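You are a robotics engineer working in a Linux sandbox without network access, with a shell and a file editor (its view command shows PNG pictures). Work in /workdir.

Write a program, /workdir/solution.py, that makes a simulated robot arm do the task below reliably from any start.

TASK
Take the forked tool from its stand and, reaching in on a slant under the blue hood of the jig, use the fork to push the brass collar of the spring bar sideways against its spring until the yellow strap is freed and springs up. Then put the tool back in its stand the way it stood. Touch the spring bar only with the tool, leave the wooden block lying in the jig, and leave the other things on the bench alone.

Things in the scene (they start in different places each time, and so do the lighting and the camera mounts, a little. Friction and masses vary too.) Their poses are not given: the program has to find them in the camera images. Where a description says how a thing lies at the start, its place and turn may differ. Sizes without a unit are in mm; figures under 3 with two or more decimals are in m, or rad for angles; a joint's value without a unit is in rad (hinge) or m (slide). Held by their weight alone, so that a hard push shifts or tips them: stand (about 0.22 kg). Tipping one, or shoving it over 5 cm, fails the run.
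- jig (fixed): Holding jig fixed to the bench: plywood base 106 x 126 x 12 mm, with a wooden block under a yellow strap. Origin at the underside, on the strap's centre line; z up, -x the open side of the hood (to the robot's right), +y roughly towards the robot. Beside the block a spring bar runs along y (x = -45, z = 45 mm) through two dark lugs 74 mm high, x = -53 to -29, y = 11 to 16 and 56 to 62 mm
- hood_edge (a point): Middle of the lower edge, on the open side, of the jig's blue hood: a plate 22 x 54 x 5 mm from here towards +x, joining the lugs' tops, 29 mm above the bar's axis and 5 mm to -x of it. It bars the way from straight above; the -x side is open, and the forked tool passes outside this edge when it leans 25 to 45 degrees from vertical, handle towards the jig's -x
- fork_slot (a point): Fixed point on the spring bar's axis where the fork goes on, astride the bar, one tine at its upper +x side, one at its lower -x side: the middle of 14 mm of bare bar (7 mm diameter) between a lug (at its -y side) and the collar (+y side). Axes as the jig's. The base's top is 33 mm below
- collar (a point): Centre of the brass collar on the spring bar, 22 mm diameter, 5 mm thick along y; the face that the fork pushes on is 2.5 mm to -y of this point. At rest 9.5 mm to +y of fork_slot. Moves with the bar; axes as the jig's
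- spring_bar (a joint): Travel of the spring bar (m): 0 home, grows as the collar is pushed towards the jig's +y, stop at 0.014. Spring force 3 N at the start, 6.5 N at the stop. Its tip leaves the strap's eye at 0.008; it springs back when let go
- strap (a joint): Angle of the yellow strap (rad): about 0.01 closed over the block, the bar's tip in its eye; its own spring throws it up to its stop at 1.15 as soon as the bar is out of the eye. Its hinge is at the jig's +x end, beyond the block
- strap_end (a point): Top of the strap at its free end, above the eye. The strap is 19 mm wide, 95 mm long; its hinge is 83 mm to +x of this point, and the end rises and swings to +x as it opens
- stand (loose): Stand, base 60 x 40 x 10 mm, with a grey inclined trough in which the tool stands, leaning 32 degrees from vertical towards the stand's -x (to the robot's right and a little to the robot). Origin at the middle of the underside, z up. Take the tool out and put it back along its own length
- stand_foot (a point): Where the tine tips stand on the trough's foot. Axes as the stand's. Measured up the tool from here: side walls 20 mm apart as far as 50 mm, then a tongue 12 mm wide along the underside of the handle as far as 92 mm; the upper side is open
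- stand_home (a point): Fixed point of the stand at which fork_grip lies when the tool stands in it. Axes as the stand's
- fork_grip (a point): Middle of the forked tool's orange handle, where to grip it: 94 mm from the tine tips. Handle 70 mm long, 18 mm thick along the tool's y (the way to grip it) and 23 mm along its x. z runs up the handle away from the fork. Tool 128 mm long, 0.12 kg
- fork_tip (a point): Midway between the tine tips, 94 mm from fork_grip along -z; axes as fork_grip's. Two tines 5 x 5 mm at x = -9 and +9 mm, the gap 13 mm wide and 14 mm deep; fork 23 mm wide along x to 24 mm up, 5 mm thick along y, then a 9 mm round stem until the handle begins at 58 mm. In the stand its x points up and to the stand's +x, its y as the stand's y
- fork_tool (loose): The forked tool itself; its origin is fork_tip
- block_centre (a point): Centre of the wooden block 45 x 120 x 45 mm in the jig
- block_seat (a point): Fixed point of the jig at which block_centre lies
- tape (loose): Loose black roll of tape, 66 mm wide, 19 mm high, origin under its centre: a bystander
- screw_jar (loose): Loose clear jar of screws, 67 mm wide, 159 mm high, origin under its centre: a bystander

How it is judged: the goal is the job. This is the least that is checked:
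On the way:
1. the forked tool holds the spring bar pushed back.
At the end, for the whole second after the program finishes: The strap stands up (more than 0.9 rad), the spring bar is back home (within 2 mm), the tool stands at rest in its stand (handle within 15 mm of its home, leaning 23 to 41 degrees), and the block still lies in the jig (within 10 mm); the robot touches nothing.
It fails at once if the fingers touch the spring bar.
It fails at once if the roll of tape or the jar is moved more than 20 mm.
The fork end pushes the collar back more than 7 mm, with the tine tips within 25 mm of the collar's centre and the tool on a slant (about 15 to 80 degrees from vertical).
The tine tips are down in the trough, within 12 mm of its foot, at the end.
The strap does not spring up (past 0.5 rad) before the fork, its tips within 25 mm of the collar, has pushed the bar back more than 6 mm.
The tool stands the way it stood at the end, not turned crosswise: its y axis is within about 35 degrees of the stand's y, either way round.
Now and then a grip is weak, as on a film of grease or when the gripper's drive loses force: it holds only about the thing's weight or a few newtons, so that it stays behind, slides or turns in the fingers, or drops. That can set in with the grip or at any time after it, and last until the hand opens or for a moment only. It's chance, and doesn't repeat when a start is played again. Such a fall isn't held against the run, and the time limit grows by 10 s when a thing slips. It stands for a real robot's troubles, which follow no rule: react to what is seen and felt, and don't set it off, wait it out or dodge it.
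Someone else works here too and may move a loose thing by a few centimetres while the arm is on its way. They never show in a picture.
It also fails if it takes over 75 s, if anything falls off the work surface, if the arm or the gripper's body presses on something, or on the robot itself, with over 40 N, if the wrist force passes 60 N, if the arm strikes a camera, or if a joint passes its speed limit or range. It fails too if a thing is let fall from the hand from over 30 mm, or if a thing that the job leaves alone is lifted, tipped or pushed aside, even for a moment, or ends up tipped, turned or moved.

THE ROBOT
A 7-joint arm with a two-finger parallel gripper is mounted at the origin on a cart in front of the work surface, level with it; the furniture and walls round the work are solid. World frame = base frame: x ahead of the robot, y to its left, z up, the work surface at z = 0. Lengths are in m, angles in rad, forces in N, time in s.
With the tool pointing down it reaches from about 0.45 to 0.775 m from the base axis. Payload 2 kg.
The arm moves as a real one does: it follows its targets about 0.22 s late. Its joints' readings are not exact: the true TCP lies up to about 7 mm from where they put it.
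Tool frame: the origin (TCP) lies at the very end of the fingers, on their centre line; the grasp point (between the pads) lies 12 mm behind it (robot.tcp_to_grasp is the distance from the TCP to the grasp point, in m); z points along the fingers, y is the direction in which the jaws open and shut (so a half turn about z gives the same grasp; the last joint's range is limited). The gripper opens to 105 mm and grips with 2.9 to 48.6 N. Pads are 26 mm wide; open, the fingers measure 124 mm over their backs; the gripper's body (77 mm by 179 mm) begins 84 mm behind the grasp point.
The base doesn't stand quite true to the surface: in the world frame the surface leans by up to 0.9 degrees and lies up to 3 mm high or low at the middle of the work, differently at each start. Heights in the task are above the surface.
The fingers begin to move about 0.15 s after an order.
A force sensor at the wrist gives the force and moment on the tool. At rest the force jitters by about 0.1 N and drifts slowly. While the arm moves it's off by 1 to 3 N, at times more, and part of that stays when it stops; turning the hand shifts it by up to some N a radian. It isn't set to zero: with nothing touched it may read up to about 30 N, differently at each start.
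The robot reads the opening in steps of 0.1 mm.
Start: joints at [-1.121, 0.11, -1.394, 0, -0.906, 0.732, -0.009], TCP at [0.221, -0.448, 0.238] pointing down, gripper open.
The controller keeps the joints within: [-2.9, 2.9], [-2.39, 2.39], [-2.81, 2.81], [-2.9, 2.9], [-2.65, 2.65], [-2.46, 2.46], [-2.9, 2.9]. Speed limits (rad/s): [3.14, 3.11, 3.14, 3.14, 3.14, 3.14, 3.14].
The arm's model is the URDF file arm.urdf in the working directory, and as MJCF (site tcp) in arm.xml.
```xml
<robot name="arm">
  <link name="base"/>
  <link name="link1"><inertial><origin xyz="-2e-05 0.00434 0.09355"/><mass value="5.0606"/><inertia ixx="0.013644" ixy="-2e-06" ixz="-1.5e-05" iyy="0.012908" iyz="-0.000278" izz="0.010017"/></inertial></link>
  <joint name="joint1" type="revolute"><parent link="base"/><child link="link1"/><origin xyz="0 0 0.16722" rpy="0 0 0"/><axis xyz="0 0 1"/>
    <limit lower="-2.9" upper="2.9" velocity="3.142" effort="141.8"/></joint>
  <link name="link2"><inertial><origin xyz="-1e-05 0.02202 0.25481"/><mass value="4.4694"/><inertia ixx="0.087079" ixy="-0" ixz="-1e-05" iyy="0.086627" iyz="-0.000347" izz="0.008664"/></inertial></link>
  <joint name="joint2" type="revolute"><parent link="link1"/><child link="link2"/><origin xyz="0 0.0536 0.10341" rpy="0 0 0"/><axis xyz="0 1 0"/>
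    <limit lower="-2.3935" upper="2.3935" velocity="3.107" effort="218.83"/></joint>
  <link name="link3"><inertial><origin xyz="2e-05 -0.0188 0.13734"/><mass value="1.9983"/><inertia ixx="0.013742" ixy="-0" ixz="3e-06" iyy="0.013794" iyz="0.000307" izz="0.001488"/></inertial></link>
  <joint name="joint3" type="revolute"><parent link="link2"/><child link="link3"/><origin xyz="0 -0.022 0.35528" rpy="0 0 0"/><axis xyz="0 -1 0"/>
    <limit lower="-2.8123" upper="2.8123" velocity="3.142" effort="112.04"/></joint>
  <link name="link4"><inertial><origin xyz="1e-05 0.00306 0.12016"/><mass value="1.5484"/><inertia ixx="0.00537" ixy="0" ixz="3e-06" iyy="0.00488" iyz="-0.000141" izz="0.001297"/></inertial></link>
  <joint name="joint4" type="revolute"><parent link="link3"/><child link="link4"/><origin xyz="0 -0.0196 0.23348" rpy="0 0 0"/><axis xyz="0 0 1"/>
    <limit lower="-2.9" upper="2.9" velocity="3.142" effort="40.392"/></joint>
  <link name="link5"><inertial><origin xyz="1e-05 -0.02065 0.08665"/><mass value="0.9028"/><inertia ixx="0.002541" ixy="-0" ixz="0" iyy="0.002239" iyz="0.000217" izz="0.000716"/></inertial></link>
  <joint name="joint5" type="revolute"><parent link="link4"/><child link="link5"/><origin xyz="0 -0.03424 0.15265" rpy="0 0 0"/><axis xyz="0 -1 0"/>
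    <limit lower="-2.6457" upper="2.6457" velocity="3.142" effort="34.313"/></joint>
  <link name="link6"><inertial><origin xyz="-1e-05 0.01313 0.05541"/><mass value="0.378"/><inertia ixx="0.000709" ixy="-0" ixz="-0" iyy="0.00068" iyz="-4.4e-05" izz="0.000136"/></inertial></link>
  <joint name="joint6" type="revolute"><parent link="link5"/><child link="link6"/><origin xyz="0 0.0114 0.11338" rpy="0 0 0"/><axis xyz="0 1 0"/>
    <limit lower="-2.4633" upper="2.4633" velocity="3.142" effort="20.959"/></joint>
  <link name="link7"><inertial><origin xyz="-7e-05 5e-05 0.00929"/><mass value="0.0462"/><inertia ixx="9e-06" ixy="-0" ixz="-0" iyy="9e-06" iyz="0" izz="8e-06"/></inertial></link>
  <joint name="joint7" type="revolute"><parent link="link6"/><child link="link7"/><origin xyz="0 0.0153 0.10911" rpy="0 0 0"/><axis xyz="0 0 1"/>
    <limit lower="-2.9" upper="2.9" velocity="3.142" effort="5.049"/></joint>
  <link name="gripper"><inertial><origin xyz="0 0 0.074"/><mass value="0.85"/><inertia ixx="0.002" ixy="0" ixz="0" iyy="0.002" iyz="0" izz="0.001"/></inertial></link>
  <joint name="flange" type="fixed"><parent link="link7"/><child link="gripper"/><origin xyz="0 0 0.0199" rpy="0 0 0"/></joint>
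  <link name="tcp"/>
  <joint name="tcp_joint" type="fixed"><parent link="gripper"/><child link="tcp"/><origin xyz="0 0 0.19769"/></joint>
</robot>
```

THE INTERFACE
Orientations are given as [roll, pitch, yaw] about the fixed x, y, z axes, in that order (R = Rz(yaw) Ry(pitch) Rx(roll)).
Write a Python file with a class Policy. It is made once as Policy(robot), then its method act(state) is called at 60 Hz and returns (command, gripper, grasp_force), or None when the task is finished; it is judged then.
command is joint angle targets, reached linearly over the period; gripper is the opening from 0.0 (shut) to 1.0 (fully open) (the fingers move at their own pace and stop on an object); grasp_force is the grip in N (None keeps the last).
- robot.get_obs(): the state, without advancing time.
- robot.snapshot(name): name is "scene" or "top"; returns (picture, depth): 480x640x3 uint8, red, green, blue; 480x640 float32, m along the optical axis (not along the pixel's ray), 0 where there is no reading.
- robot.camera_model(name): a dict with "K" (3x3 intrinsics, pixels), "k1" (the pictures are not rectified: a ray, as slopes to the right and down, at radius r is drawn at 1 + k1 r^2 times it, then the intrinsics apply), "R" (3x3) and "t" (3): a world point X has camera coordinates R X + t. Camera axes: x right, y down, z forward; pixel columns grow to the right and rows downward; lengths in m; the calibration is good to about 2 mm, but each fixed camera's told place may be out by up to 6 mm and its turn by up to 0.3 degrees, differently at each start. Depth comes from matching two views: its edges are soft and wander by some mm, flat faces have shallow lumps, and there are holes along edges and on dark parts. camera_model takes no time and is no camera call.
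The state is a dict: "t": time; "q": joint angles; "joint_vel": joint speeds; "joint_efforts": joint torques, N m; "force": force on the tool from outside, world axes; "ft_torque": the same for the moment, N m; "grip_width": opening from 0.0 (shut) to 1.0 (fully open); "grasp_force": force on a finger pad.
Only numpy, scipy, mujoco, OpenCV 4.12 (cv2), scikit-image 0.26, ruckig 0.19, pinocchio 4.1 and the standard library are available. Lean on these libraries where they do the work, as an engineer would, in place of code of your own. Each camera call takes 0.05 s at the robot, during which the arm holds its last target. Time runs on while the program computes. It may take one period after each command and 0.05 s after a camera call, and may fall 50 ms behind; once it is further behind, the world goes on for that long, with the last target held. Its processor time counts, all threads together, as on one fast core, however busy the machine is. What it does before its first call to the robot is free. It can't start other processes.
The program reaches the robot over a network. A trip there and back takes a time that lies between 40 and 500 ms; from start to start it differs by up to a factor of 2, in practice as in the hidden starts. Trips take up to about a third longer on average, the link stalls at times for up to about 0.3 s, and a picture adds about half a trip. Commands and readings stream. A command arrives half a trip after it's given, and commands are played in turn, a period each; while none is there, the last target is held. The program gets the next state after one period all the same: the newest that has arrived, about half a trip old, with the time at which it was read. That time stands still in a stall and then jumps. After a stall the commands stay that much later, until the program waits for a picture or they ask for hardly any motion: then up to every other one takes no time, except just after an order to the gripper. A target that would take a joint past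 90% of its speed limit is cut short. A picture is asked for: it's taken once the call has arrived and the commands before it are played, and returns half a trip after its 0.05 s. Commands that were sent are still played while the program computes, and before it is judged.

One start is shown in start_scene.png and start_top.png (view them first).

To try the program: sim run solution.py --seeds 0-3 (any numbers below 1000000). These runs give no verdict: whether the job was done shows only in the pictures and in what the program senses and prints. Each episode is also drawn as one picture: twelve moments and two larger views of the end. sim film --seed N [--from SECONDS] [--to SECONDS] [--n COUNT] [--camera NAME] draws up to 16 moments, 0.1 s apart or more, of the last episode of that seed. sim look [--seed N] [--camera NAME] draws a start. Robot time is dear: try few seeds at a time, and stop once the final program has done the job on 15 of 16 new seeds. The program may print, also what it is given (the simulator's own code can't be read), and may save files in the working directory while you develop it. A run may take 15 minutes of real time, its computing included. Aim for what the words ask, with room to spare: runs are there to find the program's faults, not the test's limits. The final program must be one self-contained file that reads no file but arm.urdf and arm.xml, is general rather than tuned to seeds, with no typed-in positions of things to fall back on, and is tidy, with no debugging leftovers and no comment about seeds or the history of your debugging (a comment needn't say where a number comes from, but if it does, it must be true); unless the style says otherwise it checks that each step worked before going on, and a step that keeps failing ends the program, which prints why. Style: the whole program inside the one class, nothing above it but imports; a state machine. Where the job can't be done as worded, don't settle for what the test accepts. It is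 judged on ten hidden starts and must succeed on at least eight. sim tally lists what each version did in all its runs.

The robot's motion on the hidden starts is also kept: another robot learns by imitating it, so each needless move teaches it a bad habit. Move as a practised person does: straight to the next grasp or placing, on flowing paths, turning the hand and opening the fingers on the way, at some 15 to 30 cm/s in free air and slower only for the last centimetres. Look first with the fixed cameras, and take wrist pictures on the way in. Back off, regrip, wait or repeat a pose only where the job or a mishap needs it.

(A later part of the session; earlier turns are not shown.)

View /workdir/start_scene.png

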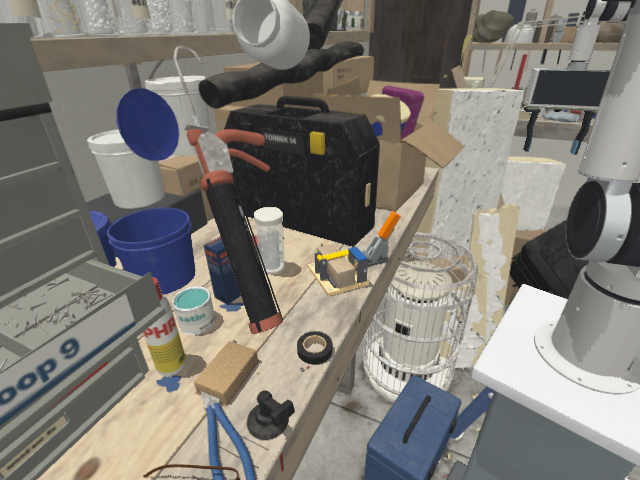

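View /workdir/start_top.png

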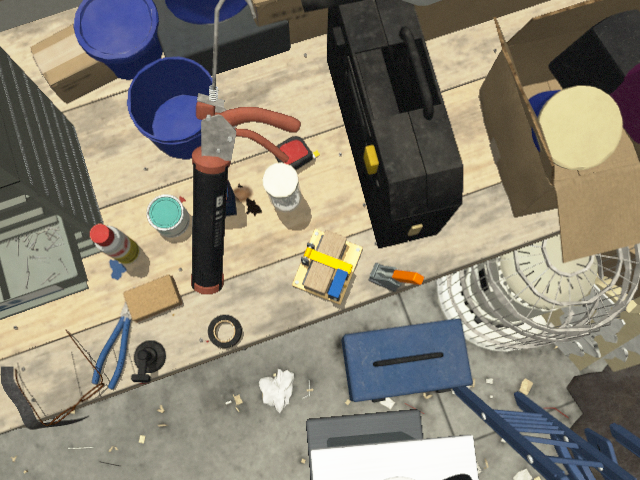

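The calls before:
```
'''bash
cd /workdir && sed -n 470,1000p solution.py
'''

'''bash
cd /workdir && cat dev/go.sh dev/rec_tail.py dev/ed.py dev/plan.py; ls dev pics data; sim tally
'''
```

```text

    def _room(self, pose, boxes, points):
        """Least distance from boxes on a body to the points; negative when one is inside."""
        room = np.inf
        for box in boxes:
            frame = pose @ box.frame
            beyond = np.abs(frame[:3, :3].T @ (points - frame[:3, 3]).T) - box.half[:, None]
            inside = beyond.max(0).min()
            room = min(room, inside if inside < 0 else np.sqrt((np.maximum(beyond, 0) ** 2).sum(0).min()))
        return room

    def _between(self, a, b, share):
        pose = self._pose(turn=share * self._turn_between(a, b)) @ a
        pose[:3, 3] = a[:3, 3] + share * (b[:3, 3] - a[:3, 3])
        return pose

    def _route(self, start, goal, holding=True):
        """Waypoints from start to goal: straight, or bowed up and towards the robot no more than needed."""
        points = self._obstacles()
        if holding:
            front = self._placed(np.linalg.inv(self.grip.hand), self.fork + self.handle)
            front.append(self._box((-13, -22, -96), (13, 22, 0)))
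        else:
            front = [self._box((-13, -45, -96), (13, 45, 0))]
            points = np.vstack([points, self._apply(self.tool, self._fill(self.handle))])
        groups = (front, self.bulk)
        wanted = [min(self.WANTED_ROOM + 0.004, self._room(start, g, points), self._room(goal, g, points))
                  for g in groups]
        best = None
        bows = itertools.product((0, 0.02, 0.045, 0.08, 0.12), (0, 0.015, 0.03, 0.05, 0.08))
        for back, up in sorted(bows, key=np.linalg.norm):
            bow = self._pose((-back, 0, up))
            poses = [start] + [bow @ self._between(start, goal, share) for share in (0.2, 0.8)] + [goal]
            spare = np.inf
            for a, b in zip(poses, poses[1:]):
                distance, angle = self._apart(a, b)
                for share in np.linspace(0, 1, 2 + int((distance + 0.15 * angle) / 0.015))[1:]:
                    pose = self._between(a, b, share)
                    spare = min([spare] + [self._room(pose, g, points) - w for g, w in zip(groups, wanted)])
                    if best is not None and spare < best[0]:
                        break
            if best is None or spare > best[0]:
                best = spare, poses
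            if spare > -0.002:
                break
        if best[0] < -0.012:
            raise self.Failure("there is no clear way for the hand")
        return [(pose, self.FAST) for pose in best[1][1:]]

    # ---------------------------------------------------------------- moving and feeling

    def _fk(self, q):
        self.data.qpos[:] = q
        mujoco.mj_kinematics(self.model, self.data)
        pose = np.eye(4)
        pose[:3, :3], pose[:3, 3] = self.data.site_xmat[0].reshape(3, 3), self.data.site_xpos[0]
        return pose

    def _ik(self, goal, q, rounds, ease=0.0):
        """Damped least squares. The spare joint eases the wrist towards its starting shape and
        keeps the elbow from folding up."""
        jacobian = np.zeros((6, 7))
        for _ in range(rounds):
            now = self._fk(q)
            mujoco.mj_comPos(self.model, self.data)
            mujoco.mj_jacSite(self.model, self.data, jacobian[:3], jacobian[3:], 0)
            error = np.r_[goal[:3, 3] - now[:3, 3], self._turn_between(now, goal)]
            pull = ease * (self.rest_q - q) * (0, 0, 0, 1, 1, 1, 0)
            pull[2] = 12 * ease * (np.clip(q[2], -2.25, 2.25) - q[2])
            step = pull + jacobian.T @ np.linalg.solve(jacobian @ jacobian.T + 1e-5 * np.eye(6),
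                                                       error - jacobian @ pull)
            q = q + step * min(1.0, 0.4 / (np.abs(step).max() + 1e-9))
        return q

    def _hand(self):
        return self.hand_shift @ self._fk(self.q) @ self.hand_twist

    def _move(self, waypoints, watch=None, confirm=False, smooth=0.36):
        """Run through (hand pose, speed) waypoints in one smooth motion. Returns early with what
        `watch` reports, if anything; `confirm` keeps watching until the arm is known to be there."""
        times, knots = [0.0], [self.q]
        previous = self._hand()
        unshift, untwist = np.linalg.inv(self.hand_shift), self.hand_twist.T
        for pose, speed in waypoints:
            distance, angle = self._apart(previous, pose)
            count = 1 + int(max(distance / 0.02, angle / 0.1))
            for share in np.arange(1, count + 1) / count:
                goal = unshift @ self._between(previous, pose, share) @ untwist
                ease = 4 * distance / count if speed >= self.FAST else 0.0
                q = self._ik(goal, self._ik(goal, knots[-1], rounds=1, ease=ease), rounds=2)
                times.append(times[-1] + max(distance / count / speed, angle / count / self.TURN_RATE,
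                                             np.abs(q - knots[-1]).max() / min(self.JOINT_RATE, 6 * speed), 1e-3))
                knots.append(q)
            previous = pose
        window = np.hanning(int(smooth * self.RATE) + 2)[1:-1]
        ticks = np.arange(2 - len(window), times[-1] * self.RATE + len(window)) / self.RATE
        for self.q in np.stack([np.convolve(np.interp(ticks, times, column), window / window.sum(), "valid")
                                for column in np.transpose(knots)], 1):
            yield
            if watch and watch():
                return watch()
        for _ in range(int(1.5 * self.RATE) if confirm else 0):
            if self._apart(self._fk(self.obs["q"]), self._fk(self.q))[0] < 0.001:
                break
            yield
            if watch():
                return watch()
        return None

    def _wait(self, seconds):
        for _ in range(round(seconds * self.RATE)):
            yield

    def _wait_for_fingers(self):
        for _ in range(2 * self.RATE):
            yield
            if self._dropped() or (self.obs["grasp_force"] > 1 and self._width() < self.grip.width + 0.002):
                return

    def _width(self):
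        return self.obs["grip_width"] * self.FULL_OPENING

    def _wrist_force(self):
        return np.linalg.norm(self.obs["force"] - self.force_zero)

    def _bumped(self):
        return "bumped into something" if self._wrist_force() > self.BUMP_FORCE else None

    def _dropped(self):
        return "the fingers are empty" if self._width() < 0.012 else None

    def _bumped_or_dropped(self):
        return self._bumped() or self._dropped()

    # ---------------------------------------------------------------- cameras

    def _look(self, settle=0.2):
        """Let the arm come to rest, take both pictures, and zero the wrist force."""
        yield from self._wait(settle)
        self.views = [self._snap("top"), self._snap("scene")]
        self.obs = self.robot.get_obs()
        self.force_zero = np.array(self.obs["force"])

    def _snap(self, name):
        view = SimpleNamespace(name=name, **self.robot.camera_model(name))
        view.rgb, view.depth = self.robot.snapshot(name)
        self._shift_camera(view, self.camera_shifts[name])
        hsv = cv2.cvtColor(view.rgb, cv2.COLOR_RGB2HSV)
        view.masks = {colour: np.float32(cv2.inRange(hsv, *limits) > 0) for colour, limits in self.HSV.items()}
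        red, blue = np.float32(view.rgb[..., 0]), np.float32(view.rgb[..., 2])
        warmth = (red - blue) / (red + blue + 1)
        seams = cv2.morphologyEx(hsv[..., 2], cv2.MORPH_BLACKHAT, np.ones((5, 5), np.uint8))
        view.masks["light"] = np.float32((hsv[..., 2] > 100) & (seams < 30))
        view.masks["dark"] = np.float32((hsv[..., 2] <= 100) & (red - blue < 14))
        view.masks["grey"] = np.float32((np.abs(warmth + 0.04) < 0.09) & (hsv[..., 2] > 35))
        return view

    @staticmethod
    def _shift_camera(view, shift):
        view.t = view.t + view.R @ shift
        view.eye = -view.R.T @ view.t

    @staticmethod
    def _project(view, points):
        local = points @ view.R.T + view.t
        slope = local[..., :2] / local[..., 2:]
        slope = slope * (1 + view.k1 * (slope ** 2).sum(-1, keepdims=True))
        return slope @ view.K[:2, :2].T + view.K[:2, 2]

    @staticmethod
    def _cloud(view, rows, columns):
        drawn = (np.stack([columns, rows], -1) - view.K[:2, 2]) / np.diag(view.K)[:2]
        slope = drawn / (1 + view.k1 * (drawn ** 2).sum(-1, keepdims=True))
        depth = view.depth[rows, columns][:, None]
        return ((np.c_[slope * depth, depth] - view.t) @ view.R)[depth[:, 0] > 0]

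    @staticmethod
    def _sample(image, pixels):
        return cv2.remap(image, np.float32(pixels), None, cv2.INTER_LINEAR)

    def _blobs(self, view, colour):
        """Point clouds of the patches of one colour that lie low over the bench, largest first."""
        count, labels, stats, _ = cv2.connectedComponentsWithStats(np.uint8(view.masks[colour]))
        clouds = [self._cloud(view, *np.nonzero(labels == i)) for i in range(1, count) if stats[i, 4] > 35]
        return sorted((c for c in clouds if len(c) > 20 and -0.02 < np.median(c[:, 2]) < 0.14), key=len, reverse=True)

    @staticmethod
    def _long_axis(points):
        return np.linalg.eigh(np.cov(points.T))[1][:, -1]

    def _map_scenery(self):
        """Thinned point cloud of all that stands around, without the jig, the stand and the hand."""
        clouds = []
        for view, other in (self.views, self.views[::-1]):
            points = self._cloud(view, *np.mgrid[:480:2, :640:2].reshape(2, -1))
            points = points[(points[:, 2] > 0.02) & (points[:, 2] < 0.5)
                            & (np.linalg.norm(points[:, :2] - self.stand[:2, 3], axis=1) < 0.42)]
            behind = cv2.remap(other.depth, np.float32(self._project(other, points))[None], None, cv2.INTER_NEAREST)[0]
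            clouds.append(points[behind < points @ other.R[2] + other.t[2] + 0.04])    # else seen through
        points = np.vstack(clouds)
        known = (self._placed(self.jig, [self._box((-85, -100, 0), (70, 85, 100))])
                 + self._placed(self.stand, [self._box((-105, -45, -20), (35, 35, 125))])
                 + self._placed(self._hand(), [self._box((-80, -130, -450), (80, 130, 40))]))
        for box in known:
            points = points[(np.abs(self._apply(np.linalg.inv(box.frame), points)) > box.half).any(1)]
        points = points[np.linalg.norm(points[:, :2], axis=1) > 0.3]
        cells = np.int64(points / 0.009 + 500) @ (1, 1000, 1000000)
        return points[np.unique(cells, return_index=True)[1]]

    def _follow_jar(self):
        """Find the jar by its white lid. If it has been moved, move its part of the scenery and say so."""
        top = self.views[0]
        rows, columns = np.nonzero((top.masks["white"] * top.depth)[::2, ::2])
        points = self._cloud(top, 2 * rows, 2 * columns)
        on_lid = np.abs(points[:, 2] - self.jig[2, 3] - 0.159) < 0.01
        on_lid &= np.linalg.norm(points[:, :2] - self.jig[:2, 3], axis=1) < 0.3
        mask = np.zeros((240, 320), np.uint8)
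        mask[rows[on_lid], columns[on_lid]] = 1
        _, labels, stats, _ = cv2.connectedComponentsWithStats(mask)
        lids = [i for i, (_, _, width, height, area) in enumerate(stats) if 14 < min(width, height)
                and max(width, height) < 23 and area > 0.6 * width * height]
        if len(lids) != 1:
            return False
        before, now = self.jar, points[labels[rows, columns] == lids[0]].mean(0)
        moved = before is not None and 0.008 < np.linalg.norm(now - before) < 0.1
        if moved:
            near = (np.linalg.norm((self.scenery - before)[:, :2], axis=1) < 0.045) & (self.scenery[:, 2] < before[2] + 0.02)
            self.scenery[near, :2] += (now - before)[:2]
        if moved or before is None:
            self.jar = now
        return moved

    # ---------------------------------------------------------------- fitting models to the pictures

    def _outline(self, view, boxes, screens):
        """Points on the unhidden outline of placed boxes: per colour, the points, their pixels and
        the outward directions in the picture. Screens and colourless boxes hide what lies behind."""
        outline = {}
        screens = list(screens) + [box for box in boxes if box.colour is None]
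        for box in (box for box in boxes if box.colour):
            eye = self._apply(np.linalg.inv(box.frame), view.eye)
            if box.front is not None and eye @ box.front < 0.15 * np.linalg.norm(eye):
                continue
            rows = []
            for a, side_b, side_c in itertools.product(range(3), (-1, 1), (-1, 1)):
                b, c = (a + 1) % 3, (a + 2) % 3
                if (side_b * eye[b] > box.half[b]) != (side_c * eye[c] > box.half[c]):
                    outward = np.roll((0, side_b, side_c), a)
                    along = np.arange(0.003 - box.half[a], box.half[a] - 0.003, box.step)
                    points = outward * box.half + along[:, None] * np.eye(3)[a]
                    normals = np.cross(np.eye(3)[a], points - eye)
                    rows.append(np.c_[points, normals * np.sign(normals @ outward)[:, None]])
            rows = np.vstack(rows)
            points, normals = self._apply(box.frame, rows[:, :3]), rows[:, 3:] @ box.frame[:3, :3].T
            seen = np.ones(len(points), bool)
            for other in screens:
                seen &= ~self._crosses(points, view.eye, other, start=0.0)
            for other in boxes:
                if other is not box and other.colour == box.colour == "grey":
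                    seen &= ~self._crosses(points, view.eye, other, start=-1.0)
            if seen.any():
                pixels = self._project(view, points[seen])
                outward = self._project(view, points[seen] + 1e-3 * normals[seen]) - pixels
                outward /= np.linalg.norm(outward, axis=1, keepdims=True)
                outline.setdefault(box.colour, []).append(np.c_[points[seen], pixels, outward])
        return {colour: np.split(np.vstack(rows), (3, 5), 1) for colour, rows in outline.items()}

    def _crosses(self, points, eye, box, start):
        """Whether the lines of sight from the points (0) to the eye (1) meet the box beyond `start`."""
        inverse = np.linalg.inv(box.frame)
        points, half = self._apply(inverse, points), box.half + 0.001
        rays = self._apply(inverse, eye) - points
        a, b = (-half - points) / rays, (half - points) / rays
        return np.maximum(a, b).min(1) > np.maximum(np.minimum(a, b).max(1), start)

    def _edges(self, view, colour, pixels, outward, reach):
        """Where the colour ends near each outline pixel, to a fraction of a pixel, and where it does."""
        def profile(image, at, steps):
            return self._sample(image, at[:, None] + steps[:, None] * outward[:, None])

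        steps = np.arange(-reach - 1, reach + 1.1, 0.5)
        inside = profile(view.masks[colour], pixels, steps) > 0.5
        ends = inside[:, :-3] & inside[:, 1:-2] & ~inside[:, 2:-1] & ~inside[:, 3:]
        places = steps[1:-2] + 0.25
        if reach > 2:
            pixels = pixels + outward * places[np.where(ends, np.abs(places), np.inf).argmin(1), None]
        for _ in range(2):
            shades = np.float32(profile(view.rgb, pixels, np.arange(-1.5, 1.6, 0.25)))
            if colour in ("orange", "yellow", "grey"):
                shades -= 0.6 * shades.mean(2, keepdims=True)
            if colour == "light":      # bordered by a thin dark seam
                shades = np.minimum.accumulate(shades, 1)
            shades = shades - shades[:, -1:]
            share = (shades * shades[:, :1]).sum(2) / ((shades[:, :1] ** 2).sum(2) + 1e-6)
            pixels = pixels + outward * (0.25 * np.clip(share, 0, 1).sum(1, keepdims=True) - 1.625)
        return pixels, ends.any(1)

    def _splits(self, point):
        """Per camera, the direction in which it is shifted to close a unit gap between their rays."""
        across = np.cross(self.views[0].eye - point, self.views[1].eye - point)
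        return np.outer((0.5, -0.5), across / np.linalg.norm(across))

    def _search(self, boxes, poses, shifts, screens=(), gaps=(0.0,)):
        """Coarse search for the shifted pose whose outline best borders its colours. Returns that
        pose and its score for each trial gap between the cameras."""
        best = [(None, -np.inf)] * len(gaps)
        for pose in poses:
            centre = (pose @ boxes[0].frame)[:3, 3]
            scores = np.zeros((len(gaps), len(shifts)))
            for view, split in zip(self.views, self._splits(centre)):
                scale = (self._project(view, centre + 1e-3 * np.eye(3)) - self._project(view, centre)) / 1e-3
                moves = np.int32(np.round(shifts @ scale + np.outer(gaps, split @ scale)[:, None]))
                span = np.abs(moves).max()
                heat = np.zeros((2 * span + 1, 2 * span + 1))
                for colour, (_, pixels, outward) in self._outline(view, self._placed(pose, boxes), screens).items():
                    corner = np.floor(pixels.min(0)) - 3
                    size = np.int32(pixels.max(0) - corner + 4)
                    template = np.zeros(size[::-1], np.float32)
                    for sign in (1, -1):
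                        x, y = np.int32(np.round(pixels - sign * 1.3 * outward - corner)).T
                        np.add.at(template, (y, x), sign)
                    window = cv2.getRectSubPix(view.masks[colour], tuple(size + 2 * span), tuple(corner + (size - 1) / 2))
                    heat += cv2.matchTemplate(window, template, cv2.TM_CCORR)
                scores += heat[moves[..., 1] + span, moves[..., 0] + span]
            for i, score in enumerate(scores):
                if score.max() > best[i][1]:
                    best[i] = self._pose(shifts[score.argmax()]) @ pose, score.max()
        return best

    def _best_pose(self, boxes, poses, shifts, screens=()):
        return self._search(boxes, poses, shifts, screens)[0][0]

    @staticmethod
    def _grid(reaches, axes=np.eye(3)):
        steps = [np.arange(-round(r / 0.002), round(r / 0.002) + 1) * 0.002 for r in reaches]
        return np.stack(np.meshgrid(*steps), -1).reshape(-1, 3) @ axes.T

    def _turned(self, pose, pivot, turn):
        return self._pose(pivot, turn) @ self._pose(-pivot) @ pose

    def _fit(self, boxes, pose, spread, axes=np.eye(3), screens=(), reaches=(3, 2, 2), gap_spread=0.001):
        """Robust Gauss-Newton fit of the outline to the edges in both pictures. `spread` is the
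        prior on the shift along and the turn about `axes`. Returns the pose, the camera gap, and the
        number and share of outline points that match, in all and in the poorer picture."""
        pivot = (pose @ boxes[0].frame)[:3, 3]
        splits = self._splits(pivot)
        weights = np.r_[spread, gap_spread] ** -2.0
        change = np.zeros(7)

        def changed():
            return self._pose(axes @ change[:3]) @ self._turned(pose, pivot, axes @ change[3:6])

        for reach in reaches:
            slopes, misses, seen_by, totals = [np.zeros((0, 7))], [np.zeros(0)], [], np.zeros(2)
            for camera, (view, split) in enumerate(zip(self.views, splits)):
                placed = self._placed(self._pose(split * change[6]) @ changed(), boxes)
                for colour, (points, pixels, outward) in self._outline(view, placed, screens).items():
                    edges, found = self._edges(view, colour, pixels, outward, reach)
                    moved = self._project(view, points[:, None] + 1e-4 * np.eye(3)) - pixels[:, None]
                    gradient = (moved * outward[:, None]).sum(2) / 1e-4
                    lever = np.cross(points - pivot - axes @ change[:3], gradient)
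                    slopes.append(np.c_[gradient @ axes, lever @ axes, gradient @ split][found])
                    misses.append(((pixels - edges) * outward).sum(1)[found])
                    seen_by += [camera] * int(found.sum())
                    totals[camera] += len(points)
            slopes, misses, step = np.vstack(slopes), np.concatenate(misses), np.zeros(7)
            for _ in range(5):
                trust = 1 / (1 + ((misses + slopes @ step) / (0.2 * reach)) ** 2)
                step = -np.linalg.solve(slopes.T @ (trust[:, None] * slopes) + np.diag(weights),
                                        slopes.T @ (trust * misses) + weights * change)
            change += step
        matches = np.bincount(np.int32(seen_by)[np.abs(misses + slopes @ step) < 0.6], minlength=2)
        return SimpleNamespace(pose=changed(), gap=change[6], matches=matches.sum(),
                               share=matches.sum() / max(totals.sum(), 1),
                               least_share=((matches + 5) / (totals + 5)).min())

    # ---------------------------------------------------------------- finding things

    def _find_jig_and_tool(self):
        """The first sight of both. The one that both cameras see better brings the cameras into
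        agreement; the jig's height is also read off the bench, in case one of them can't see it."""
        jig, tool = self._guess_jig(), self._guess_standing_tool()
        if jig is None or tool is None:
            return False
        gaps, shifts = np.linspace(-0.03, 0.03, 21), self._grid((0.02, 0.02, 0.024))
        jigs = self._search(self.jig_marks, [jig], shifts, gaps=gaps)
        tools = self._search(self.handle, [tool], shifts, gaps=gaps)
        gap, (jig, _), (tool, _) = max(zip(gaps, jigs, tools), key=lambda option: option[1][1] + option[2][1])
        self._correct_cameras(gap * self._splits(jig[:3, 3]))

        def fit_jig(height_spread, gap_spread):
            return self._fit(self.jig_marks, jig, (0.02, 0.02, height_spread, 0.008, 0.008, 0.2), gap_spread=gap_spread)

        fit = fit_jig(0.02, 0.02)
        base = fit.pose[:3, 3]
        if fit.least_share < 0.65:
            by_tool = self._fit(self.handle, tool, self.STANDING_SPREAD, reaches=(4, 3, 2, 2), gap_spread=0.02)
            if by_tool.least_share > fit.least_share:
                fit, base = by_tool, by_tool.pose[:3, 3] - (0, 0, self.FOOT_HEIGHT)
        self._correct_cameras(fit.gap * self._splits(base) + [self._range_error(view, base) for view in self.views])
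        jig[:3, 3] += self._range_error(self.views[0], jig[:3, 3])
        fit = fit_jig(0.0015, 0.0005)
        self.jig = fit.pose
        return fit.share > 0.45 and self._find_standing_tool()

    def _guess_jig(self):
        """From the blue hood beside the yellow strap."""
        for strap, hood in itertools.product(self._blobs(self.views[0], "yellow"), self._blobs(self.views[0], "blue")):
            centre = np.median(hood, 0)
            to_strap = (np.median(strap, 0) - centre)[:2]
            if 0.035 < np.linalg.norm(to_strap) < 0.07:
                axis = self._long_axis(strap[:, :2])
                axis *= np.sign(axis @ to_strap)
                return self._pose(centre, (0, 0, np.arctan2(axis[1], axis[0]))) @ np.linalg.inv(self.jig_marks[0].frame)
        return None

    def _guess_standing_tool(self):
        """From the orange handle, which rises towards the stand's -x."""
        blobs = self._blobs(self.views[0], "orange")
        if not blobs:
            return None
        centre = np.median(blobs[0], 0) - (0, 0, 0.008)
        if self.tool is not None:
            return self._pose(centre - self._apply(self.tool, self.HANDLE_CENTRE)) @ self.tool
        rising = np.cov(blobs[0].T)[2, :2]
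        axis = self._long_axis(blobs[0][:, :2])
        axis *= -np.sign(axis @ rising)
        upright = self._pose(centre, (0, 0, np.arctan2(axis[1], axis[0])))
        return upright @ self._pose(turn=(0, -self.STAND_LEAN, 0)) @ self._pose(-self.HANDLE_CENTRE)

    def _range_error(self, view, base):
        """How much further along its ray a camera's depth puts the bench round a thing's base."""
        ring = np.array([(r * np.cos(a), r * np.sin(a), 0) for r in (0.09, 0.105, 0.12) for a in np.arange(0, 6.28, 0.1)])
        points = base + ring
        errors = self._sample(view.depth, self._project(view, points)[None])[0] - (points @ view.R[2] + view.t[2])
        errors = errors[np.abs(errors) < 0.03]
        errors = errors[np.abs(errors - np.median(errors)) < 0.007]
        ray = base - view.eye
        return ray / (ray @ view.R[2]) * (np.median(errors) if len(errors) > 20 else 0.0)

    def _correct_cameras(self, shifts):
        for view, shift in zip(self.views, shifts):
            self._shift_camera(view, shift)
            self.camera_shifts[view.name] = self.camera_shifts[view.name] + shift

    def _hand_screens(self):
        return self._placed(self._hand(), self.housing + self._fingers(self._width()))

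    def _find_standing_tool(self):
        """The tool as it stands at the start, true in its trough; this places the stand as well."""
        guess, screens = self._guess_standing_tool(), self._hand_screens()
        if guess is None:
            return False
        centre = self._apply(guess, self.HANDLE_CENTRE)
        poses = [self._turned(guess, centre, (0, 0, yaw)) for yaw in (-0.3, -0.15, 0, 0.15, 0.3)]
        pose = self._best_pose(self.handle, poses, self._grid((0.018, 0.018, 0.02)), screens)
        fit = self._fit(self.handle, pose, self.STANDING_SPREAD, screens=screens)
        if fit.share < 0.5 or fit.matches < 60:
            return False
        self.tool, self.in_stand = fit.pose, True
        self.stand = fit.pose @ self._pose(turn=(0, self.STAND_LEAN, 0))
        return True

    def _find_hand(self, reach):
        """Locate the hand by its finger tips and its housing, and correct the kinematics with it."""
        hand, marks = self._hand(), self._finger_marks(self._width()) + self.hand_marks
        pose = self._best_pose(marks, [hand], self._grid([reach] * 3))
        fit = self._fit(marks, pose, [reach / 2] * 3 + [0.015] * 3, reaches=(3, 3, 2, 2))
        if fit.share < 0.4 or fit.matches < 40:
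            return False
        kinematic = self._fk(self.q)
        self.hand_shift = self._pose(fit.pose[:3, 3] - kinematic[:3, 3])
        self.hand_twist = np.eye(4)
        self.hand_twist[:3, :3] = kinematic[:3, :3].T @ fit.pose[:3, :3]
        return True

    def _find_held_tool(self):
        """Measure the tool in the hand. Returns how far it has slid and turned, or None if it is gone."""
        if self._dropped():
            return None
        self._find_hand(reach=0.006)
        hand, screens = self._hand(), self._hand_screens()
        axes, expected = hand[:3, :3], hand @ np.linalg.inv(self.grip.hand)
        spread = (0.01, 0.003, 0.01, 0.008, 0.1, 0.008)
        fit = self._fit(self.handle, expected, spread, axes, screens)
        if fit.least_share < 0.7:
            pads = self._apply(hand, np.array([0, 0, -self.robot.tcp_to_grasp]))
            poses = [self._turned(expected, pads, angle * axes[:, 1]) for angle in np.arange(-1.2, 1.25, 0.12)]
            pose = self._best_pose(self.handle, poses, self._grid((0.03, 0.002, 0.04), axes), screens)
            for _ in range(2):
                other = self._fit(self.handle, pose, spread, axes, screens)
                pose = other.pose
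            fit = max(fit, other, key=lambda f: f.matches)
        if fit.share < 0.4 or fit.matches < 30:
            return None
        if self._apart(expected, fit.pose)[1] < 0.045:       # not turned: the angle it was gripped at is the better guide
            centre = self._apply(fit.pose, self.HANDLE_CENTRE)
            unturned = self._turned(fit.pose, centre, self._turn_between(fit.pose, expected))
            fit = self._fit(self.handle, unturned, (0.01, 0.003, 0.01, 0.008, TIGHT, 0.008), axes, screens, reaches=(2, 2))
        centred = self._pose(self.HANDLE_CENTRE)
        self.grip.hand = np.linalg.inv(fit.pose) @ hand
        return self._apart(expected @ centred, fit.pose @ centred)

    def _find_stand(self, tool=None):
        """Check that the stand is where it was, and follow it if it has been moved."""
        tool = self._hand() @ np.linalg.inv(self.grip.hand) if tool is None else tool
        screens = self._hand_screens() + self._placed(tool, self.handle) + self._placed(self.jig, self.jig_body[:2])
        poses = [self.stand @ self._pose(turn=(0, 0, yaw)) for yaw in (0, -0.12, 0.12, -0.24, 0.24, -0.36, 0.36)]
        pose = self._best_pose(self.stand_body, poses, self._grid((0.06, 0.06, 0)), screens)
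        fit = self._fit(self.stand_body, pose, (0.01, 0.01, 0.0003, 0.001, 0.001, 0.2), screens=screens)
        if fit.share < 0.25:
            return False
        distance, angle = self._apart(self.stand, fit.pose)
        if distance > 0.005:
            self._say(f"the stand has been moved by {1e3 * distance:.0f} mm")
        if angle < 0.07:             # the tool standing in it showed its turn more exactly
            fit.pose[:3, :3] = self.stand[:3, :3]
        self.stand = fit.pose
        return True

    def _find_loose_tool(self):
        """The tool in any pose: back in its stand, or fallen."""
        screens, spread = self._hand_screens(), (0.01, 0.01, 0.01, 0.1, 0.1, 0.1)
        pose = self._best_pose(self.handle, [self._home()], self._grid((0.01, 0.01, 0.004)), screens)
        fit = self._fit(self.handle, pose, (0.01, 0.01, 0.01, 0.08, 0.08, 0.02), pose[:3, :3], screens)
        if fit.share < 0.65 or fit.matches < 60:
            blobs = self._blobs(self.views[0], "orange") + self._blobs(self.views[1], "orange")
            if not blobs:
                return False
            axis, centre = self._long_axis(blobs[0]), blobs[0].mean(0)
            side = np.cross((0, 0, 1), axis)
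```

```text
cd /workdir; cat solution.py dev/rec_tail.py $2 > dev/rec.py; sim run dev/rec.py --seeds $1


import pickle as _pk, os as _os
_Base = Policy
np.set_printoptions(suppress=True)
class _Spy:
    def __init__(s, r, P): s.r, s.P, s.tcp_to_grasp = r, P, r.tcp_to_grasp
    def get_obs(s): return s.r.get_obs()
    def camera_model(s, n): return s.r.camera_model(n)
    def snapshot(s, n):
        o = s.r.snapshot(n); P = s.P
        keep = {k: getattr(P, k) for k in ('q','hand_shift','hand_twist','jig','stand','tool','state','strap_up','in_stand','disturbed')}
        keep['camera_shifts'] = dict(P.camera_shifts)
        keep['grip'] = None if P.grip is None else (P.grip.hand.copy(), P.grip.width)
        P._shots.append((n, o, s.r.camera_model(n), s.r.get_obs(), keep)); return o
class Policy(_Base):
    def __init__(s, r):
        s._shots, s._log = [], []
        super().__init__(_Spy(r, s))
    def _fit(s, b, p, *a, **k):
        r = super()._fit(b, p, *a, **k)
        if r.share < .75 or b[0].colour in ('blue',) or s.state not in ('survey','aim','carry'): print('      fit %-6s %s %s gap %.1f n %d sh %.2f' % (b[0].colour, (r.pose[:3,3]*1e3).round(1), Rotation.from_matrix(r.pose[:3,:3]).as_euler('xyz',True).round(1), r.gap*1e3, r.matches, r.share))
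        return r
    def _find_held_tool(s):
        r = super()._find_held_tool(); T = np.linalg.inv(s.grip.hand)
        print('      held', None if r is None else (round(r[0]*1e3,1), round(np.degrees(r[1]),1)), 'tip in hand', (T[:3,3]*1e3).round(1), 'shift', (s.hand_shift[:3,3]*1e3).round(1), Rotation.from_matrix(s.hand_twist[:3,:3]).as_rotvec(True).round(1)); return r
    def _enter(s, n):
        F = [np.linalg.norm(l[5]) for l in s._log if l[3] == s.state] or [0]
        print('%5.1f -> %s   (max dF in %s %.1f)' % (s.obs['t'], n, s.state, max(F))); super()._enter(n)
    def act(s, st):
        o = super().act(st)
        s._log.append((st, s.q.copy(), s.opening, s.state, s._hand(), st['force'] - s.force_zero))
        if o is None:
            i = 0
            while _os.path.exists(f'/workdir/data/r{i}.pkl'): i += 1
            _pk.dump((s._shots, s._log, s.scenery), open(f'/workdir/data/r{i}.pkl', 'wb')); print('saved', i)
        return o
s=open('/workdir/solution.py').read()
def rep(a,b):
    global s
    assert s.count(a)>=1,a
    s=s.replace(a,b)
def between(a,b,new):
    global s
    i=s.index(a);j=s.index(b,i);s=s[:i]+new+s[j:]
def save(): open('/workdir/solution.py','w').write(s)
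from offline import *
import itertools
d=pickle.load(open('data/g1.pkl','rb'));P0=Policy(R(d));run(P0._survey())
S=P0.scenery;k=(S[:,2]>.14)&(S[:,2]<.17)&(S[:,1]>.08)&(S[:,1]<.22)&(S[:,0]<.68);jar=np.median(S[k],0)
S=S[~((np.linalg.norm(S[:,:2]-jar[:2],axis=1)<.065)&(S[:,2]<.175))]
cyl=np.array([(r*np.cos(a),r*np.sin(a),z) for a in np.arange(0,6.28,.25) for r,z in [(.0335,z) for z in np.arange(-.15,.001,.01)]+[(.02,0),(.01,0)]])
def selfd(P):
    X=P.data.xpos;pts=np.array([X[5],X[6],X[7]]+[P._apply(P._fk(P.q),np.array([0,y,-.19])) for y in(-.05,.05)]);m=9
    for a,b in((np.zeros(3),np.array([0,0,.27])),(X[2],X[3])):
        t=np.clip((pts-a)@(b-a)/((b-a)@(b-a)),0,1);m=min(m,np.linalg.norm(pts-a-t[:,None]*(b-a),axis=1).min())
    return m
for s,(J,H,jp) in pickle.load(open('data/dist.pkl','rb')).items():
    P=Policy(R(d));P._say=lambda t:None;P.jig=J;P.tool=H@P._pose(-P.HANDLE_CENTRE);P.stand=P.tool@P._pose(turn=(0,P.STAND_LEAN,0));P.in_stand=True;P.scenery=np.vstack([S,cyl+jp])
    t=time.process_time()
    try:
        P.grip=P._choose_grip();t1=time.process_time()-t;o=[];Q=[];SC=[];ob=P._obstacles()
        def go(path):
            L=0;m=9;p=P._hand()
            for i,_ in enumerate(P._move(path)):
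                h=P._hand();L+=np.linalg.norm(h[:3,3]-p[:3,3]);p=h;Q.append(P.q);SC.append(selfd(P))
                if i%3==0:m=min(m,P._room(h,P.bulk,ob))
            o.append('%3.0fmm %.1fs room %3.0f'%(L*1e3,i/60,m*1e3))
        go(P._route(P._hand(),P._short_of_grip(),False));go([(P.tool@P.grip.hand,.1)])
        e0=P._holding(P.tool,P.grip.drawn);e=P._above_stand();li=P._holding(P._at_slot(),(-.004,0,.054));t=time.process_time();r=P._route(e,li);t2=time.process_time()-t
        go([(e0,.13),(e,.27)]+r);go([(P._holding(P._at_slot(),(0,0,-.007)),.1)]);P.strap_up=True;go([(li,.1)]+P._route(li,P._above_stand()));Q=np.array(Q)
        print(s,P.grip.width,P.grip.hand[:3,2],P.grip.clear[2],P.grip.tilt,' | '.join(o),'t %.2f %.2f'%(t1,t2),'vmax %.2f'%(abs(np.diff(Q,axis=0)).max()*60),abs(Q).max(0)[2:],'self %.0f'%(1e3*min(SC)))
    except P.Failure as e: print(s,e)
data:
dist.pkl
e0.pkl
e1.pkl
g0.pkl
g1.pkl
g2.pkl
g3.pkl
look
r0.pkl
r1.pkl
r10.pkl
r11.pkl
r12.pkl
r13.pkl
r2.pkl
r3.pkl
r4.pkl
r5.pkl
r6.pkl
r7.pkl
r8.pkl
r9.pkl

dev:
all.py
cal.py
cal2.py
calstand.py
dbg.py
dist.py
ed.py
exp1.py
feas.py
go.sh
grab.py
hm.py
lag.py
lump.py
offline.py
ov.py
per.py
plan.py
push.py
rec.py
rec_tail.py
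rep.py
rng.py
tip.py
tr.py
v2.py
v3.py
v4.py
view.py

pics:
a.png
b.png
film_12_1.png
film_12_2.png
film_12_3.png
film_12_4.png
film_20_12.png
film_20_20.png
film_20_21.png
film_20_27.png
film_20_4.png
film_20_5.png
film_20_7.png
film_20_9.png
film_6_1.png
film_6_2.png
film_8_0.png
film_8_1.png
look_1.png
look_2.png
v_scene.png
v_top.png
version 1, dev/grab.py: 4 runs, on seeds 0-3; peak wrist force 0 N, highest fall 0 mm, largest shift of a thing to be left alone 1 mm
version 2, dev/exp1.py: 2 runs, on seeds 1-2; peak wrist force 1 N, highest fall 0 mm, largest shift of a thing to be left alone 2 mm
version 3, dev/rec.py: 2 runs, on seeds 0-1; peak wrist force 6 N, highest fall 0 mm, largest shift of a thing to be left alone 2 mm
version 4, dev/rec.py: 4 runs, on seeds 1-4; peak wrist force 7 N, highest fall 0 mm, largest shift of a thing to be left alone 2 mm
version 5, dev/rec.py: 8 runs, on seeds 4-5,7,9,12,20-21,27; peak wrist force 28 N, highest fall 0 mm, largest shift of a thing to be left alone 2 mm
The program as it stands hasn't run.
```

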